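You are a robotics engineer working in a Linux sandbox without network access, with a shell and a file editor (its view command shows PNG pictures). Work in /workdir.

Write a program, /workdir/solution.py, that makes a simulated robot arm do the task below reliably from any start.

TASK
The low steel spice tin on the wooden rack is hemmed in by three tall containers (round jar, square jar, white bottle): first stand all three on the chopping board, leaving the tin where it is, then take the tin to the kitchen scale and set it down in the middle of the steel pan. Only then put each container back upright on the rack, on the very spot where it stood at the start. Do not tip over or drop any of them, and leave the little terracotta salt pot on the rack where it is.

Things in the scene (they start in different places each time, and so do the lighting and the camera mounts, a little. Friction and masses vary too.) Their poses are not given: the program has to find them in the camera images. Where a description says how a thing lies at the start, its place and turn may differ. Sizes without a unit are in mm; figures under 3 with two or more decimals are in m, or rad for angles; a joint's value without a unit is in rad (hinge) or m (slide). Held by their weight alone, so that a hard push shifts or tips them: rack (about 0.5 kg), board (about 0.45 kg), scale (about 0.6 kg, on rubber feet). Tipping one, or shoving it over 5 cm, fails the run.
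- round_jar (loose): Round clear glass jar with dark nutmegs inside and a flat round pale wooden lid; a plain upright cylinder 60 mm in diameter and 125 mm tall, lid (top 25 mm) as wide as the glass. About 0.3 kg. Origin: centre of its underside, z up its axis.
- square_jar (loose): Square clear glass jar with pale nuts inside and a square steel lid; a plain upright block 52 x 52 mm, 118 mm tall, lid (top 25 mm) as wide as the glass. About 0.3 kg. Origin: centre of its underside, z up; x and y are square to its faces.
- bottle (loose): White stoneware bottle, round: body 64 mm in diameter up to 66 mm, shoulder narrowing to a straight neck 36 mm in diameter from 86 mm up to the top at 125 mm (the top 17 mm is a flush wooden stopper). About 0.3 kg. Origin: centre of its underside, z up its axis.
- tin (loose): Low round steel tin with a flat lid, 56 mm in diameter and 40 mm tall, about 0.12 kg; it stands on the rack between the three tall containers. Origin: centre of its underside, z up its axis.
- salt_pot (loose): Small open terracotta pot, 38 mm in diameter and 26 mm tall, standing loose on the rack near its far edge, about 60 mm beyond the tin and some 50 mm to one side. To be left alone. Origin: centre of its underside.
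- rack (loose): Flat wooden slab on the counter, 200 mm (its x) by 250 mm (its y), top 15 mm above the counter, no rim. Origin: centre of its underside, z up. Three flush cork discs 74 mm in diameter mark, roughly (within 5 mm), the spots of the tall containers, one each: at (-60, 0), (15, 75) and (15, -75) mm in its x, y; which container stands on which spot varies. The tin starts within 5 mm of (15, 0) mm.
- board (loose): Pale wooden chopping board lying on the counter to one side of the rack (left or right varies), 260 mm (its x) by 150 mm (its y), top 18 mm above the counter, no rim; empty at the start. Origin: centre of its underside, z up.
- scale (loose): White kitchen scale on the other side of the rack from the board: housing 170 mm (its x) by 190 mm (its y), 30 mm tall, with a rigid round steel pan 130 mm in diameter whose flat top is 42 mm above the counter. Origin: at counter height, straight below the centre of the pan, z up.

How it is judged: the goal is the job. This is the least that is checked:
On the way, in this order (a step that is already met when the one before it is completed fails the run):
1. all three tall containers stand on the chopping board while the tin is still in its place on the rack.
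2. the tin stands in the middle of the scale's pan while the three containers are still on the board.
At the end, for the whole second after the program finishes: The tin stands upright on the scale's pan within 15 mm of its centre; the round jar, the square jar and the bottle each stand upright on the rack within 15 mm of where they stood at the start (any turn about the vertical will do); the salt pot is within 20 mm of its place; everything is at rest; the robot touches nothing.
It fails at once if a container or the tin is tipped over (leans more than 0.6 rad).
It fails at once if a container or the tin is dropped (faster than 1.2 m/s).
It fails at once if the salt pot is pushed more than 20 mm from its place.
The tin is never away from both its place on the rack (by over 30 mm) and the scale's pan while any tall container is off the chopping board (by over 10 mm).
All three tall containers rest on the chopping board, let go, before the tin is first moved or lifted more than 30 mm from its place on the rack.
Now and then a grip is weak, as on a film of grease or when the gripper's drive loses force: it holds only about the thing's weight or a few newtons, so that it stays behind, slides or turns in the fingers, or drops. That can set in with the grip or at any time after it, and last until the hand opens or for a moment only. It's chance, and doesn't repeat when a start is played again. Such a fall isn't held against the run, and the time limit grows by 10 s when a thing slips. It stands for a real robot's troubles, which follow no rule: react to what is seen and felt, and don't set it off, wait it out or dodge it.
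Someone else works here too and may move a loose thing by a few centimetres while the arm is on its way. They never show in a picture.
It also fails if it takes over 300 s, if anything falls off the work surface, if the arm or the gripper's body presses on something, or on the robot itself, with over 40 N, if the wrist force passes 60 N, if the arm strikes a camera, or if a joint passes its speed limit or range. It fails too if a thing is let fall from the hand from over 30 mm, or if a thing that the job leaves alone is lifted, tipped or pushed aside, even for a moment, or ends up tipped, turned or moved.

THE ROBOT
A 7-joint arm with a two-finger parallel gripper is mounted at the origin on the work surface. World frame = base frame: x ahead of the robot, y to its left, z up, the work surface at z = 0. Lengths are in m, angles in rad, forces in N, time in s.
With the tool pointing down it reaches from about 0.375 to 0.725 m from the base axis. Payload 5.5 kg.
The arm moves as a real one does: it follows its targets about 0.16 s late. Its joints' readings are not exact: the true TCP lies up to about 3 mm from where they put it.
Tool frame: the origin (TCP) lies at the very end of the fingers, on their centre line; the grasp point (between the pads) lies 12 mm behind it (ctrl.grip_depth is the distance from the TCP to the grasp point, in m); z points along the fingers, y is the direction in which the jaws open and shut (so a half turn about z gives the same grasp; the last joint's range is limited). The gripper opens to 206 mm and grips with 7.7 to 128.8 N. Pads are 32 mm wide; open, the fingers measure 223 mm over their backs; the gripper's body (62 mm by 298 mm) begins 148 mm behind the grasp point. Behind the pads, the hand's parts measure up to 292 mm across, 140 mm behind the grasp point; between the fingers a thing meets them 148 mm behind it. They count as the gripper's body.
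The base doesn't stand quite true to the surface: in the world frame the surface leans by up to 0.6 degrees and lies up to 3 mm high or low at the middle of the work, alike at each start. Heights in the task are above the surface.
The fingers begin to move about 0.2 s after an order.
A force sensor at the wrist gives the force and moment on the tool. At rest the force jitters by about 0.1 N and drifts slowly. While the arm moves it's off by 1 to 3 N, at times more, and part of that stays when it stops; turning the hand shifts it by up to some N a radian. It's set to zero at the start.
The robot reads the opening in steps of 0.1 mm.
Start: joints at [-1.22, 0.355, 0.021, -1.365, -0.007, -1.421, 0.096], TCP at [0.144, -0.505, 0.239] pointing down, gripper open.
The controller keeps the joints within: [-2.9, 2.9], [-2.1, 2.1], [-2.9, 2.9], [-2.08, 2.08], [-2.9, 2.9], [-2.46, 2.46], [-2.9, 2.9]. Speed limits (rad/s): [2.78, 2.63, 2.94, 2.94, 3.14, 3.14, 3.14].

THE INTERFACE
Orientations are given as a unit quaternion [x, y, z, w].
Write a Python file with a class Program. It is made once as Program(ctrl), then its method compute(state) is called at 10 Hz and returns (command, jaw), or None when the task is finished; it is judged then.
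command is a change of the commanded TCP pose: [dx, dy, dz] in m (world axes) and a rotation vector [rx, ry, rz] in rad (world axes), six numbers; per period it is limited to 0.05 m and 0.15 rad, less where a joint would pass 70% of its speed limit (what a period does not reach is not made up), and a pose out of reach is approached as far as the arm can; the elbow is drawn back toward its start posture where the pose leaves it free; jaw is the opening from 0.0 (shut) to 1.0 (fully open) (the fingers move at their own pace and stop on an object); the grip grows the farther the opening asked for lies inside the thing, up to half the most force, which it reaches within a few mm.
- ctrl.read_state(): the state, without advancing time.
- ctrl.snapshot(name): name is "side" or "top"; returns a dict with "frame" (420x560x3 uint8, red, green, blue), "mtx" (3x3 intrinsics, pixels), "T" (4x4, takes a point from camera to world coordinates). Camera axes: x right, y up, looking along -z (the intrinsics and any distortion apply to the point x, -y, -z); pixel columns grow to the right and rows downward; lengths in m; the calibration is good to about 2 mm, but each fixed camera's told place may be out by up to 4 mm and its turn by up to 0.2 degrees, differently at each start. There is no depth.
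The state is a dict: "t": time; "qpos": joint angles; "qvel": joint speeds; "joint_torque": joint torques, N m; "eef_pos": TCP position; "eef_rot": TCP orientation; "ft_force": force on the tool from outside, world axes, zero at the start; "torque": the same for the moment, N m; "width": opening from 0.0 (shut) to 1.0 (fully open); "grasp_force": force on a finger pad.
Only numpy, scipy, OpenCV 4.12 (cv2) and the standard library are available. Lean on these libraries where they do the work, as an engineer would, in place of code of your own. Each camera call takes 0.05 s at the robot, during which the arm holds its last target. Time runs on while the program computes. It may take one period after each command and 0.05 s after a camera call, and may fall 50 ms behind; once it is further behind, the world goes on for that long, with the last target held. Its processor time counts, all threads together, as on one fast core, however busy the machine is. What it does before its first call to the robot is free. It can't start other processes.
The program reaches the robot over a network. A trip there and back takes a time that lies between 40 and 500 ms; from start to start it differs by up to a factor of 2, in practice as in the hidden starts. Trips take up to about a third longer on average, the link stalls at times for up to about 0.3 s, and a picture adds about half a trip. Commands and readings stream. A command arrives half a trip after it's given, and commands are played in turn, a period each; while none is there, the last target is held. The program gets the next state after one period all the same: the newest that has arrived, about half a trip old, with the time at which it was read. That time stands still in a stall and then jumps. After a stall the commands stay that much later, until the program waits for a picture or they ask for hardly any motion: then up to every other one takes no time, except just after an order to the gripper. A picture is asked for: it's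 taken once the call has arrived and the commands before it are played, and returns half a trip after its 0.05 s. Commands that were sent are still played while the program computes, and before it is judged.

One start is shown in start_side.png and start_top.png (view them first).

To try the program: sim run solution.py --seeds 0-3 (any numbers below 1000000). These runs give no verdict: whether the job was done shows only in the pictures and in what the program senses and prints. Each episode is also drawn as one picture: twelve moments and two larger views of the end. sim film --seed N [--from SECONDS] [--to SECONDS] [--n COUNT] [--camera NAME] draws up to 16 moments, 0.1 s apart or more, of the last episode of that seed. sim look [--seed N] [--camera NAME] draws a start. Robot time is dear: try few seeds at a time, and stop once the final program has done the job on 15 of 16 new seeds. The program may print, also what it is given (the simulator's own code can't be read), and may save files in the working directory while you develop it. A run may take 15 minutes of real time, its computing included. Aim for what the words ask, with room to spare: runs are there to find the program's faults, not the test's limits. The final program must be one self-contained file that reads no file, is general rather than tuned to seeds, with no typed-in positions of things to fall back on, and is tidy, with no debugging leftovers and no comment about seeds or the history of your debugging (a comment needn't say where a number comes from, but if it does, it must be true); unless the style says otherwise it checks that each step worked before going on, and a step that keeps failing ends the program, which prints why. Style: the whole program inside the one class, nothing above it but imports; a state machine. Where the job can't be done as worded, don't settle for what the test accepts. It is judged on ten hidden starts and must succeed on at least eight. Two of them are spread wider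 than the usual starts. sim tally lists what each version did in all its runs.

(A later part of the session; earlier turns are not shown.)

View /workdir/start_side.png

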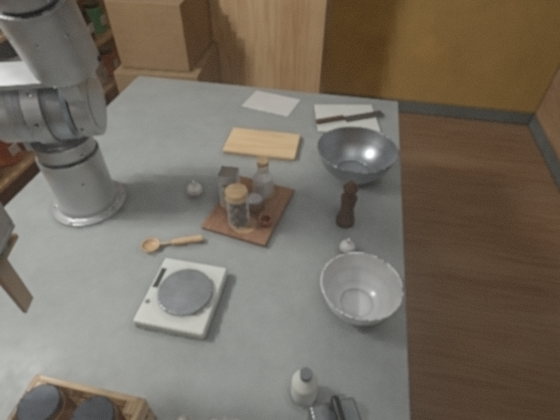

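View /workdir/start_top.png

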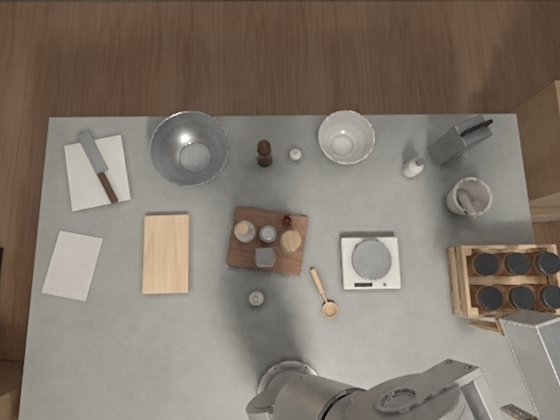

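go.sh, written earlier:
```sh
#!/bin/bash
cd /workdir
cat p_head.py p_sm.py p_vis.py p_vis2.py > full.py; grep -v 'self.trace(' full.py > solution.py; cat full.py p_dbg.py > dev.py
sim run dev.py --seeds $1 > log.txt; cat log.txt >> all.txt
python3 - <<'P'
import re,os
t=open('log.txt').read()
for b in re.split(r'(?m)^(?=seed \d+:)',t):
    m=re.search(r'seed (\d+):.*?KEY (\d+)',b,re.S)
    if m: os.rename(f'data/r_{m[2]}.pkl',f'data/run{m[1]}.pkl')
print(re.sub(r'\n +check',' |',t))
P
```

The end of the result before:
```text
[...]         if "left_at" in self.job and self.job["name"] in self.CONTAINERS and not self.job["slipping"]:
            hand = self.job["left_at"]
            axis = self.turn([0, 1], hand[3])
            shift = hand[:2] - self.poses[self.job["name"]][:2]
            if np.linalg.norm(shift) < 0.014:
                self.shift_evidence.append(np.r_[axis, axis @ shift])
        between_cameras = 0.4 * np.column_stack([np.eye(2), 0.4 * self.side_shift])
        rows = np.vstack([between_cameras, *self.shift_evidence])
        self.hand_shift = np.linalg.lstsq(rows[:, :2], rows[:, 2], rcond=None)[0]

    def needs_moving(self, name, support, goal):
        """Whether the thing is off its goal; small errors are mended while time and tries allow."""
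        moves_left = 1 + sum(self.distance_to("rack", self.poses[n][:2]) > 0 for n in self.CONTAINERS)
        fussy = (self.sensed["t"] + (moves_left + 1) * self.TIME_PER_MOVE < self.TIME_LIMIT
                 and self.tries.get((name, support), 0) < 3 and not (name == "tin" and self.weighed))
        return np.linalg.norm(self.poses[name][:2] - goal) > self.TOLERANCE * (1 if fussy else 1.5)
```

```bash
cd /workdir; python3 - <<'E'
from ed import *
sub('p_head.py','"round_jar": 0.088, "square_jar": 0.082, "bottle": 0.091','"round_jar": 0.093, "square_jar": 0.086, "bottle": 0.095',
"        self.opening = self.FULL_OPENING\n","        self.rest_pose = self.target\n        self.opening = self.FULL_OPENING\n")
sub('p_sm.py',"place[2] - 0.007","place[2] - 0.005","11), 0.16","11), self.HIGH_CARRY_Z",
'''            yield from self.hold(0.5)
        return self.give_up(f"cannot find the {missing} standing''','''            yield from self.follow([self.rest_pose], 0.40)
        return self.give_up(f"cannot find the {missing} standing''',
'''                room = self.distance_to_others(
                    name, pose[:2] + self.turn(fingers, yaw), pose[2] + tip - 0.008).min()
                merit = min(room, play) + 0.2 * min(room, 0.04) - 0.002 * abs(yaw - near_yaw)
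''','''                fingers = pose[:2] + self.turn(fingers, yaw)
                room = self.distance_to_others(name, fingers, pose[2] + tip - 0.008).min()
                # Beyond the supports stand things that the program knows nothing of.
                overhang = np.min([self.distance_to(s, fingers) for s in self.SUPPORTS], 0).max()
                merit = (min(room, play, 0.014) + 0.3 * min(room, play) + 0.2 * min(room, 0.04)
                         - 0.35 * max(overhang - 0.005, 0) - 0.002 * abs(yaw - near_yaw))
''','''        for self.opening in np.linspace(width + 0.016, width - 0.005, 8):
''','''        for opening in np.linspace(width + 0.016, width - 0.005, 8):
            self.opening = min(self.opening, opening)
''','''name, support, grasp = self.job["name"], self.job["support"], self.target''','''name, support, start_yaw = self.job["name"], self.job["support"], self.target[3]''',
'self.height("scale"), grasp[3]]','self.height("scale"), start_yaw]','(name, goal, grasp[3])','(name, goal, start_yaw)','[grasp[3], yaw]','[start_yaw, yaw]',
'"slipping": False}','"slipping": False, "detours": 0}','self.job["detours"] = self.job.get("detours", 0) + 1','self.job["detours"] += 1',
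'self.job.get("doubted") is not None','"doubted" in self.job')
sub('go.sh','cat full.py p_dbg.py >','cat full.py p_dbg.py $2 >')
E
cat > p_inj.py <<'E'

_Dbg=Program
class Program(_Dbg):
    n=0; prev=None; k=0; rng=None; ev=None
    def compute(s,st):
        r=super().compute(st)
        if r is None: return r
        if s.rng is None: s.rng=np.random.default_rng(int(s.top['eye'][0]*1e7)); s.sel=s.rng.choice(np.arange(1,9),3,replace=False)
        nm=s.running.__name__
        if nm=='lift' and s.prev!='lift':
            s.n+=1; s.k=0; s.ev=int(s.rng.integers(0,56)) if s.n in s.sel else None
        s.prev=nm; s.k+=1
        if s.ev is not None and s.ev<s.k<=s.ev+5 and nm in('lift','carry'):
            if s.k==s.ev+1: print('  INJECT',nm,'%.1f'%st['t'],s.target*1000)
            return r[0],(s.GRIP_WIDTH[s.job['name']]+.0002)/.206
        return r
E
./go.sh 15-18 p_inj.py
```

```text
seed 15: ran (194.52 s, 3.35 s of it while the program computed)
  peaks (forces smoothed over 0.04 s; joint_speed as a share of its limit): {'wrist_N': 25.2, 'joint_speed': 0.48}
  printed:
    KEY 3858556
    [  3.4 s] bottle to the board
      look rou 0.77 squ 0.81 bot 0.63 tin 1.11 sal 0.44 | moved {} | err [0. 1.] dz 1.8 hs [-0.6  0.2]
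    [ 27.8 s] round_jar to the board
      look squ 0.78 bot 0.65 rou 0.55 tin 1.16 sal 0.43 | moved {} | err [0.5 0.5] dz 1.9 hs [-0.5 -1. ]
    [ 49.1 s] square_jar to the board
      look rou 0.60 bot 0.65 squ 0.63 tin 0.91 sal 0.54 | moved {} | err [ 3. -2.] dz 1.8 hs [-0.9 -1.5]
    [ 70.5 s] tin to the scale
      look rou 0.60 squ 0.63 bot 0.66 tin 0.67 sal 0.54 | moved {} | err [-0.5 -1. ] dz -0.1 hs [-0.5 -1.1]
    [ 93.5 s] square_jar to the rack
      INJECT lift 101.7 [563.2 345.9 152.  -45. ]
      WEAK True carry t 102.8 +1.8 F 3.8
      WEAK False carry t 103.1 +2.1 F 64.5
      look rou 0.54 bot 0.65 squ 0.80 tin 0.67 sal 0.45 | moved {} | err [-0.5 -2.5] dz -0.9 hs [-0.5 -1.1]
    [121.6 s] round_jar to the rack
      INJECT carry 132.4 [ 513.8  108.8  159.  -698.1]
      WEAK True carry t 133.3 +4.4 F 8.8
    [134.6 s] the round_jar slipped out
      look squ 0.78 bot 0.63 rou 0.35 tin 0.67 sal 0.47 | moved {'round_jar': [-12.0, -1.0]} | err [-12.   -0.6]  hs [-0.5 -1.1]
    [140.1 s] round_jar to the rack
    [147.8 s] no proper grip on the round_jar
      look squ 0.78 bot 0.63 rou 0.42 tin 0.67 sal 0.47 | moved {} | err None  hs [-0.5 -1.1]
    [153.2 s] round_jar to the rack
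    [160.8 s] no proper grip on the round_jar
      look squ 0.78 bot 0.63 rou 0.42 tin 0.67 sal 0.47 | moved {} | err None  hs [-0.5 -1.1]
    [166.0 s] round_jar to the rack
    [173.6 s] no proper grip on the round_jar
      look squ 0.78 bot 0.63 rou 0.42 tin 0.67 sal 0.47 | moved {} | err None  hs [-0.5 -1.1]
    [179.0 s] round_jar to the rack
    [186.5 s] no proper grip on the round_jar
      look squ 0.78 bot 0.63 rou 0.42 tin 0.67 sal 0.47 | moved {} | err None  hs [-0.5 -1.1]
    [192.0 s] giving up: the round_jar is still not in its place on the rack
seed 16: ran (160.2 s, 2.92 s of it while the program computed)
  peaks (forces smoothed over 0.04 s; joint_speed as a share of its limit): {'wrist_N': 30.49, 'joint_speed': 0.48}; upsets: ['board was moved 20 mm at 4.3 s']
  printed:
    KEY 3918994
    [  2.7 s] round_jar to the board
    [ 14.6 s] the board seems to have moved by 21 mm
      INJECT carry 15.0 [ 355.2 -349.5  159.  -736.3]
      WEAK True carry t 15.8 +6.5 F 14.5
    [ 16.6 s] the round_jar slipped out
      look squ 0.82 bot 0.78 rou 0.65 tin 1.13 sal 0.60 | moved {'round_jar': [-7.0, -2.0]} | err [-6.8 -1.6]  hs [0.2 0.4]
    [ 21.3 s] square_jar to the board
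      INJECT lift 28.1 [462.9 -10.  152.  121.3]
      WEAK True carry t 28.8 +1.6 F 47.5
    [ 29.4 s] the square_jar slipped out on the way
      look rou 0.68 bot 0.77 squ 0.66 tin 1.13 sal 0.60 | moved {'square_jar': [-15.0, -29.0]} | err [ 16.5 336.4]  hs [0.2 0.4]
    [ 34.1 s] square_jar to the board
      look rou 0.67 bot 0.77 squ 0.77 tin 1.13 sal 0.61 | moved {'square_jar': [-1.0, -6.0]} | err [-0.5 -6. ] dz -0.5 hs [0.2 0.4]
    [ 55.0 s] bottle to the board
      look rou 0.67 squ 0.80 bot 0.65 tin 0.90 sal 0.59 | moved {} | err [-1.5 -1. ] dz -0.6 hs [-0.4  5. ]
    [ 76.5 s] tin to the scale
      look rou 0.67 squ 0.80 bot 0.65 tin 0.68 sal 0.60 | moved {} | err [ 1.  -2.5] dz 1.8 hs [-0.1  4.9]
    [ 96.7 s] bottle to the rack
      look rou 0.67 squ 0.79 bot 0.77 tin 0.69 sal 0.61 | moved {} | err [1.  0.5] dz 1.4 hs [-0.1  4.9]
    [116.8 s] square_jar to the rack
      look rou 0.68 bot 0.79 squ 0.80 tin 0.69 sal 0.61 | moved {} | err [ 2.5 -0.5] dz 1.3 hs [0.2 4.9]
    [137.7 s] round_jar to the rack
      look squ 0.76 bot 0.78 rou 0.82 tin 0.69 sal 0.60 | moved {} | err [ 0.5 -1.5] dz 0.8 hs [0.4 5. ]
    [158.3 s] done: the tin is on the pan and the containers are back on their spots
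      FINAL [1.6 2.5 1.1 2.7] ss [0.5 1. ]
seed 17: ran (198.49 s, 3.17 s of it while the program computed)
  peaks (forces smoothed over 0.04 s; joint_speed as a share of its limit): {'wrist_N': 30.44, 'joint_speed': 0.47}
  printed:
    KEY 4186378
    [  3.5 s] bottle to the board
      look rou 0.82 squ 0.76 bot 0.48 tin 1.02 sal 0.37 | moved {} | err [0.5 2. ] dz 2.1 hs [ 0.2 -0.6]
    [ 27.0 s] square_jar to the board
      look rou 0.77 bot 0.49 squ 0.67 tin 1.05 sal 0.37 | moved {} | err [1. 2.] dz 2.1 hs [-0.9 -1.6]
    [ 49.9 s] round_jar to the board
      INJECT lift 58.1 [588.8 -62.8 159.  872.7]
      WEAK True carry t 59.1 +2.5 F 1.1
    [ 59.7 s] the round_jar slipped out on the way
      look squ 0.68 bot 0.49 rou 0.71 tin 1.04 sal 0.42 | moved {'round_jar': [-14.0, 7.0]} | err [  30.3 -402. ]  hs [ 0.5 -3.4]
    [ 65.0 s] round_jar to the board
      look squ 0.68 bot 0.49 rou 0.53 tin 0.94 sal 0.46 | moved {} | err [ 0.  -1.5] dz 1.5 hs [ 0.5 -3.4]
    [ 87.4 s] tin to the scale
      look rou 0.53 squ 0.68 bot 0.49 tin 0.75 sal 0.48 | moved {} | err [-0.5 -1. ] dz -0.0 hs [ 0.7 -3.4]
    [110.0 s] round_jar to the rack
      look squ 0.68 bot 0.49 rou 0.77 tin 0.75 sal 0.43 | moved {} | err [-1.5 -3. ] dz -1.3 hs [ 0.7 -3.4]
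    [133.6 s] square_jar to the rack
      look rou 0.81 bot 0.48 squ 0.74 tin 0.75 sal 0.43 | moved {} | err [-0. -2.] dz -1.3 hs [ 2.  -3.6]
    [157.8 s] bottle to the rack
      INJECT carry 166.5 [396.2 359.5 161.    0. ]
      WEAK True carry t 167.4 +2.9 F 0.2
    [168.0 s] the bottle slipped out on the way
      look rou 0.81 squ 0.75 bot 0.41 tin 0.75 sal 0.43 | moved {'bottle': [24.0, -11.0]} | err [-224.9  270. ]  hs [ 1.7 -2.9]
    [173.3 s] bottle to the rack
      look rou 0.81 squ 0.76 bot 0.70 tin 0.75 sal 0.43 | moved {} | err [-0.5 -0.5] dz -1.3 hs [ 1.7 -2.9]
    [196.7 s] done: the tin is on the pan and the containers are back on their spots
      FINAL [3.4 2.  0.7 1.1] ss [ 0.5 -1.5]
seed 18: ran (175.34 s, 2.87 s of it while the program computed)
  peaks (forces smoothed over 0.04 s; joint_speed as a share of its limit): {'wrist_N': 32.14, 'joint_speed': 0.37}; upsets: ['board was moved 35 mm at 14.8 s']
  printed:
    KEY 3996367
    [  3.2 s] bottle to the board
    [ 16.8 s] the board seems to have moved by 28 mm
      look rou 0.85 squ 0.75 bot 0.58 tin 1.12 sal 0.49 | moved {'board': [9.0, -1.0]} | err [-0.  2.] dz 1.8 hs [-0.4  3.4]
    [ 27.3 s] square_jar to the board
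      look rou 0.85 bot 0.52 squ 0.67 tin 1.12 sal 0.50 | moved {} | err [1.  0.5] dz 1.8 hs [0.3 1.5]
    [ 47.3 s] round_jar to the board
      look squ 0.67 bot 0.53 rou 0.70 tin 0.87 sal 0.54 | moved {} | err [-0.5  0. ] dz 2.1 hs [-0.3  1. ]
    [ 69.1 s] tin to the scale
      look rou 0.71 squ 0.68 bot 0.52 tin 0.68 sal 0.56 | moved {} | err [-3. -1.] dz -0.1 hs [-0.7  0.9]
    [ 90.0 s] round_jar to the rack
      INJECT lift 97.0 [  617.8   380.    144.2 -1047.2]
      WEAK True lift t 97.8 +1.2 F 3.1
    [ 97.8 s] the grip on the round_jar is weak
    [ 98.4 s] the round_jar slipped out
      look squ 0.68 bot 0.52 rou 0.69 tin 0.69 sal 0.57 | moved {'round_jar': [1.0, 4.0]} | err [1.5 4. ]  hs [-0.7  0.9]
    [103.9 s] round_jar to the rack
      look squ 0.68 bot 0.52 rou 0.79 tin 0.69 sal 0.50 | moved {} | err [-1.   0.5] dz -2.0 hs [-0.7  0.9]
    [126.3 s] square_jar to the rack
      INJECT carry 137.0 [ 506.6   80.1  152.  -226.3]
      WEAK True carry t 137.9 +4.8 F 16.1
      look rou 0.80 bot 0.58 squ 0.74 tin 0.68 sal 0.50 | moved {} | err [-2.  -0.5] dz -1.0 hs [-0.4  0.9]
    [151.8 s] bottle to the rack
      look rou 0.80 squ 0.75 bot 0.68 tin 0.69 sal 0.50 | moved {} | err [-1.  -0.5] dz -1.0 hs [-0.4  0.9]
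    [173.6 s] done: the tin is on the pan and the containers are back on their spots
      FINAL [1.1 2.1 1.1 3.2] ss [-1.   8.5]
seed 15 drawn, picture: /workdir/pics/film_48_15.png
seed 16 drawn, picture: /workdir/pics/film_48_16.png
seed 17 drawn, picture: /workdir/pics/film_48_17.png
seed 18 drawn, picture: /workdir/pics/film_48_18.png
4 run
```

```bash
cd /workdir; python3 rl.py 15 132.8 135 1; sim film --seed 15 --from 133.1 --to 134.6 --n 8; cat > z.py <<'E'
from rl import *
ims=[]
for s,t,n in((15,135,'round_jar'),(17,169,'bottle'),(16,50,'square_jar')):
  S=[e for e in rd(s) if e[0]=='shot' and e[2]>t]
  for e in S[:2]:
    x,y=proj(e[3],e[4]['poses'][n][:3]*[1,1,0]+[0,0,.05])[0]; ims.append(cv2.resize(cv2.getRectSubPix(e[3]['frame'],(121,121),(int(x),int(y))),None,fx=4,fy=4,interpolation=cv2.INTER_CUBIC))
sheet(ims[::2]+ims[1::2],3,'pics/a.png')
E
python3 z.py
```

View /workdir/pics/a.png

```text
carry 132.85 [512.   89.4 159. ] -0.70 [517.9 169.3 159.7] [-0.7  0.8 -1.8] 55.0 59.3 64.4
carry 132.93 [512.   89.4 159. ] -0.70 [518.  156.9 159.6] [-1.7 -0.3 -2.3] 55.0 59.3 64.4
carry 132.97 [512.   89.4 159. ] -0.70 [518.  149.1 159.6] [-0.7 -0.4 -3. ] 55.0 59.3 64.4
carry 133.07 [512.   89.4 159. ] -0.70 [517.3 135.8 159.4] [-0.6 -0.5 -2.8] 55.0 59.3 64.4
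carry 133.18 [512.   89.4 159. ] -0.70 [515.4 121.8 159.3] [-1.   0.3 -2.4] 55.0 59.3 64.4
carry 133.28 [512.   89.4 159. ] -0.70 [514.  111.  159.4] [-0.7 -0.1 -1.5] 55.0 59.9 8.8
carry 133.45 [512.   89.4 159. ] -0.70 [512.4  97.5 159.7] [0.1 0.4 0.4] 55.0 60.2 0.0
carry 133.55 [512.   89.4 159. ] -0.70 [511.8  92.5 159.8] [-0.9 -0.9  0.4] 55.0 60.2 0.0
set_down 133.62 [512.   89.4 156.8] -0.70 [511.8  90.6 159.7] [-0.2 -0.2  0.3] 55.0 60.2 0.0
set_down 134.73 [512.   89.4 152.3] -0.70 [512.1  88.9 159.4] [-0.3  0.4  0.5] 55.0 55.0 0.0
set_down 134.82 [512.   89.4 150. ] -0.70 [512.1  88.9 159.4] [-0.2  0.4  0.4] 55.0 55.0 0.0
release 134.92 [512.   89.4 150. ] -0.70 [512.1  88.9 159.4] [-0.3  0.3  0.4] 108.0 55.0 0.0
picture: /workdir/pics/part_3_15.png
```

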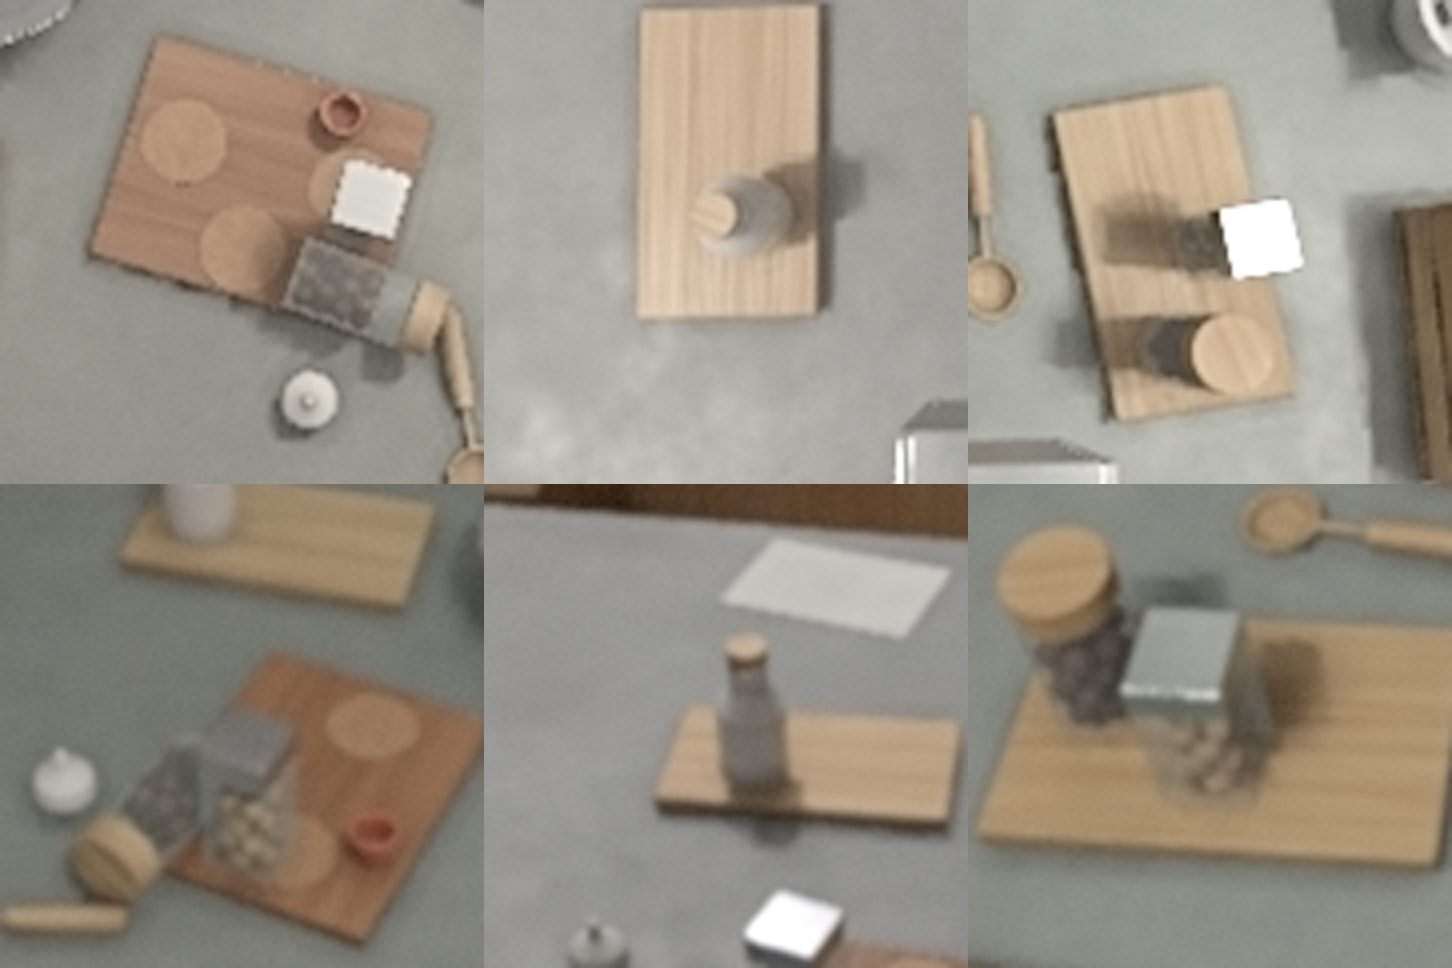

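```bash
cd /workdir; cat > t5.py <<'E'
from t3 import *
M={}
for s in range(19):
    m={n:[] for n in Program.CONTAINERS}
    for p in replay(s):
        p.poses=dict(p.poses); r=p.track_everything()
        for n in p.CONTAINERS: m[n].append([p.match([v],n,p.poses[n],p.poses[n][None,:3])[0] for v in p.views_for(n,p.poses[n][:2])])
        if r: print('missing',r)
    print(s,*[np.min(v,0) for v in m.values()])
E
OPENBLAS_NUM_THREADS=1 python3 t5.py
```

```text
0 [0.47 0.7 ] [0.59 0.58] [0.58 0.42]
1 [0.43 0.61] [0.57 0.58] [0.54 0.44]
2 [0.74 0.55] [0.55 0.44] [0.5  0.44]
3 [0.56 0.56] [0.62 0.5 ] [0.53 0.44]
4 [0.61 0.62] [0.68 0.46] [0.42 0.56]
5 [0.27 0.52] [0.56 0.55] [0.41 0.38]
6 [0.54 0.65] [0.5  0.48] [0.44 0.44]
7 [0.53 0.69] [0.56 0.5 ] [0.47 0.57]
8 [0.54 0.57] [0.6  0.51] [0.55 0.61]
9 [0.44 0.5 ] [0.59 0.52] [0.48 0.32]
10 [0.63 0.67] [0.64 0.5 ] [0.45 0.34]
11 [0.55 0.52] [0.54 0.44] [0.54 0.54]
12 [0.29 0.65] [0.77 0.41] [0.37 0.61]
13 [0.45 0.62] [0.61 0.66] [0.57 0.51]
14 [0.43 0.6 ] [0.63 0.57] [0.58 0.51]
15 [0.39 0.02] [0.62 0.46] [0.5  0.58]
16 [0.47 0.64] [0.74 0.47] [0.42 0.64]
17 [0.33 0.55] [0.64 0.53] [0.32 0.46]
18 [0.69 0.52] [0.62 0.49] [0.53 0.32]
```

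```bash
cd /workdir; python3 - <<'E'
from ed import *
sub('p_vis2.py','''            if score < self.MIN_SCORE[name]:
                return name
            if name == handled:
''','''            views = self.views_for(name, pose[:2])
            # From above alone, a cork disc passes for a wooden lid.
            unconfirmed = name in self.CONTAINERS and min(self.fit([v], name, pose) for v in views) < 0.12
            if score < self.MIN_SCORE[name] or unconfirmed:
                return name
            if name == handled:
''',"self.update_if_moved(self.views_for(name, pose[:2]), name, pose)","self.update_if_moved(views, name, pose)",
'''        old, new = (self.match(views, name, p, p[None, :3])[0] for p in (self.poses[name], pose))
        if new > old + 0.1:
''','''        if self.fit(views, name, pose) > self.fit(views, name, self.poses[name]) + 0.1:
''')
sub('p_vis.py','    def best_match(','''    def fit(self, views, name, pose):
        return self.match(views, name, pose, pose[None, :3])[0]

    def best_match(''')
E
cat > p_inj.py <<'E'

_Dbg=Program
class Program(_Dbg):
    seen=set(); fake=False; alarm=True; blind=True
    def compute(s,st):
        nm=s.running.__name__
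        if nm=='lift' and s.job['name'] in('bottle','tin') and s.job['name'] not in s.seen: s.seen.add(s.job['name']); s.fake=True
        if nm=='release': s.fake=False
        return super().compute(dict(st,grasp_force=9.) if s.fake and nm=='lift' else st)
    def notice_moves(s,*a):
        r=super().notice_moves(*a) or s.alarm; s.alarm=False; return r
    def track_everything(s):
        r=super().track_everything()
        if s.blind: s.blind=False; return 'tin'
        return r
E
./go.sh 20 p_inj.py; sim tally | tail -4
```

```text
seed 20: ran (200.43 s, 3.2 s of it while the program computed)
  peaks (forces smoothed over 0.04 s; joint_speed as a share of its limit): {'wrist_N': 47.2, 'joint_speed': 0.46}; upsets: ['board was moved 26 mm at 25.4 s']
  printed:
    KEY 4118573
    [  3.3 s] round_jar to the board
      look squ 0.85 bot 0.75 rou 0.85 tin 1.19 sal 0.60 | moved {} | err None  hs [ 0.2 -0.6]
      look squ 0.82 bot 0.74 rou 0.81 tin 1.18 sal 0.59 | moved {} | err None  hs [ 0.2 -0.6]
    [ 14.8 s] round_jar to the board
    [ 27.8 s] the board seems to have moved by 26 mm
      look squ 0.85 bot 0.75 rou 0.64 tin 1.19 sal 0.61 | moved {} | err [-2. -1.] dz 1.9 hs [ 0.2 -0.6]
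    [ 39.0 s] bottle to the board
      WEAK True lift t 45.2 +0.1 F 9.0
    [ 45.2 s] the grip on the bottle is weak
      look rou 0.66 squ 0.86 bot 0.74 tin 1.18 sal 0.60 | moved {} | err [-2.  -2.5] dz 0.4 hs [1.2 0.6]
    [ 51.9 s] bottle to the board
      look rou 0.67 squ 0.87 bot 0.63 tin 1.17 sal 0.59 | moved {} | err [-0.5 -3.5] dz 1.9 hs [1.2 0.6]
    [ 72.6 s] square_jar to the board
      look rou 0.69 bot 0.64 squ 0.70 tin 0.94 sal 0.59 | moved {} | err [-1.5 -2. ] dz 2.4 hs [-0.1  1.9]
    [ 95.1 s] tin to the scale
      WEAK True lift t 101.4 +0.1 F 9.0
    [101.4 s] the grip on the tin is weak
      look rou 0.71 squ 0.71 bot 0.64 tin 0.94 sal 0.60 | moved {} | err [ 0.5 -2.5] dz 1.7 hs [-0.3  2.1]
    [108.3 s] tin to the scale
      look rou 0.72 squ 0.71 bot 0.65 tin 0.70 sal 0.60 | moved {} | err [-1.5 -3.5] dz -0.8 hs [-0.3  2.1]
    [130.0 s] square_jar to the rack
      look rou 0.70 bot 0.64 squ 0.85 tin 0.71 sal 0.65 | moved {'square_jar': [-0.0, -6.0]} | err [-0.5 -5.5] dz -1.1 hs [-0.3  2.1]
    [154.1 s] bottle to the rack
      look rou 0.66 squ 0.86 bot 0.74 tin 0.71 sal 0.66 | moved {} | err [-1.  -1.5] dz -1.3 hs [0.1 2.1]
    [175.9 s] round_jar to the rack
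      look squ 0.86 bot 0.74 rou 0.84 tin 0.71 sal 0.64 | moved {} | err [-0.5 -1.5] dz -1.2 hs [0.2 2.4]
    [198.6 s] done: the tin is on the pan and the containers are back on their spots
      FINAL [1.6 5.5 1.8 3.8] ss [ 0.5 -1.5]
seed 20 drawn, picture: /workdir/pics/film_49_20.png
1 run

version 6, dev.py: 8 runs, on seeds 7-14; peak wrist force 37 N, highest fall 0 mm, largest shift of a thing to be left alone 4 mm
version 7, dev.py: 4 runs, on seeds 15-18; peak wrist force 32 N, highest fall 38 mm, largest shift of a thing to be left alone 298 mm
version 8, dev.py: 1 runs, on seeds 20; peak wrist force 47 N, highest fall 0 mm, largest shift of a thing to be left alone 7 mm
The program as it stands hasn't run.
```

```bash
cd /workdir; python3 - <<'E'
from rl import *
print([(e[4],round(e[1]['t'],1),round(np.linalg.norm(e[1]['ft_force'])),round(e[1]['grasp_force'])) for e in rd(20) if e[0]=='st' and np.linalg.norm(e[1]['ft_force'])>33])
from ed import *
sub('p_sm.py','''        yield from self.creep_down(place[2] - 0.005, 0.003, pressing)
        if not (yield from self.hold(1.0, pressing)):
''','''        level_known = place is self.job["grasp"]
        yield from self.creep_down(place[2] - (0 if level_known else 0.005), 0.003, pressing)
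        if not (yield from self.hold(1.0, pressing)) and not level_known:
''','''        self.say("done: the tin is on the pan and the containers are back on their spots")
''','''        goals = {"tin": pan, **{n: self.home(n)[:2] for n in self.CONTAINERS}}
        self.say("done; seen off their goals by: " + ", ".join(
            f"{n} {np.linalg.norm(self.poses[n][:2] - goal) * 1000:.0f} mm" for n, goal in goals.items()))
''')
E
cat p_head.py p_sm.py p_vis.py p_vis2.py | grep -v 'self.trace(' > solution.py; sim run solution.py --seeds 100-107 | tee f1.txt | grep -v ' to the '
```

```text
[('release', 103.2, 36, 27), ('release', 103.3, 43, 27), ('release', 103.4, 47, 27), ('release', 103.5, 47, 27)]
seed 100: ran (164.9 s, 2.81 s of it while the program computed)
  peaks (forces smoothed over 0.04 s; joint_speed as a share of its limit): {'wrist_N': 26.01, 'joint_speed': 0.48}
  printed:
    [162.9 s] done; seen off their goals by: tin 3 mm, round_jar 2 mm, square_jar 3 mm, bottle 2 mm
seed 101: ran (163.59 s, 2.77 s of it while the program computed)
  peaks (forces smoothed over 0.04 s; joint_speed as a share of its limit): {'wrist_N': 32.43, 'joint_speed': 0.5}
  printed:
    [161.6 s] done; seen off their goals by: tin 2 mm, round_jar 2 mm, square_jar 2 mm, bottle 1 mm
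seed 102: ran (145.5 s, 2.84 s of it while the program computed)
  peaks (forces smoothed over 0.04 s; joint_speed as a share of its limit): {'wrist_N': 30.75, 'joint_speed': 0.46}; upsets: ['board was moved 26 mm at 5.0 s']
  printed:
    [ 14.5 s] the board seems to have moved by 25 mm
    [143.9 s] done; seen off their goals by: tin 1 mm, round_jar 1 mm, square_jar 1 mm, bottle 1 mm
seed 103: ran (155.2 s, 2.85 s of it while the program computed)
  peaks (forces smoothed over 0.04 s; joint_speed as a share of its limit): {'wrist_N': 34.44, 'joint_speed': 0.45}; upsets: ['board was moved 18 mm at 13.7 s']
  printed:
    [ 16.0 s] the board seems to have moved by 21 mm
    [153.4 s] done; seen off their goals by: tin 4 mm, round_jar 1 mm, square_jar 1 mm, bottle 1 mm
seed 104: ran (178.01 s, 2.99 s of it while the program computed)
  peaks (forces smoothed over 0.04 s; joint_speed as a share of its limit): {'wrist_N': 42.86, 'joint_speed': 0.47}
  printed:
    [ 76.0 s] the grip on the tin is weak
    [176.2 s] done; seen off their goals by: tin 4 mm, round_jar 1 mm, square_jar 2 mm, bottle 1 mm
seed 105: ran (153.42 s, 2.86 s of it while the program computed)
  peaks (forces smoothed over 0.04 s; joint_speed as a share of its limit): {'wrist_N': 35.86, 'joint_speed': 0.44}; upsets: ['board was moved 29 mm at 14.0 s']
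  printed:
    [ 16.0 s] the board seems to have moved by 28 mm
    [151.7 s] done; seen off their goals by: tin 3 mm, round_jar 3 mm, square_jar 2 mm, bottle 2 mm
seed 106: ran (167.72 s, 2.83 s of it while the program computed)
  peaks (forces smoothed over 0.04 s; joint_speed as a share of its limit): {'wrist_N': 28.2, 'joint_speed': 0.46}
  printed:
    [165.9 s] done; seen off their goals by: tin 2 mm, round_jar 3 mm, square_jar 2 mm, bottle 0 mm
seed 107: ran (152.2 s, 2.86 s of it while the program computed)
  peaks (forces smoothed over 0.04 s; joint_speed as a share of its limit): {'wrist_N': 30.14, 'joint_speed': 0.44}
  printed:
    [150.5 s] done; seen off their goals by: tin 2 mm, round_jar 1 mm, square_jar 2 mm, bottle 1 mm
seed 100 drawn, picture: /workdir/pics/film_57_100.png
seed 101 drawn, picture: /workdir/pics/film_57_101.png
seed 102 drawn, picture: /workdir/pics/film_57_102.png
seed 103 drawn, picture: /workdir/pics/film_57_103.png
seed 104 drawn, picture: /workdir/pics/film_57_104.png
seed 105 drawn, picture: /workdir/pics/film_57_105.png
seed 106 drawn, picture: /workdir/pics/film_57_106.png
seed 107 drawn, picture: /workdir/pics/film_57_107.png
8 run
```

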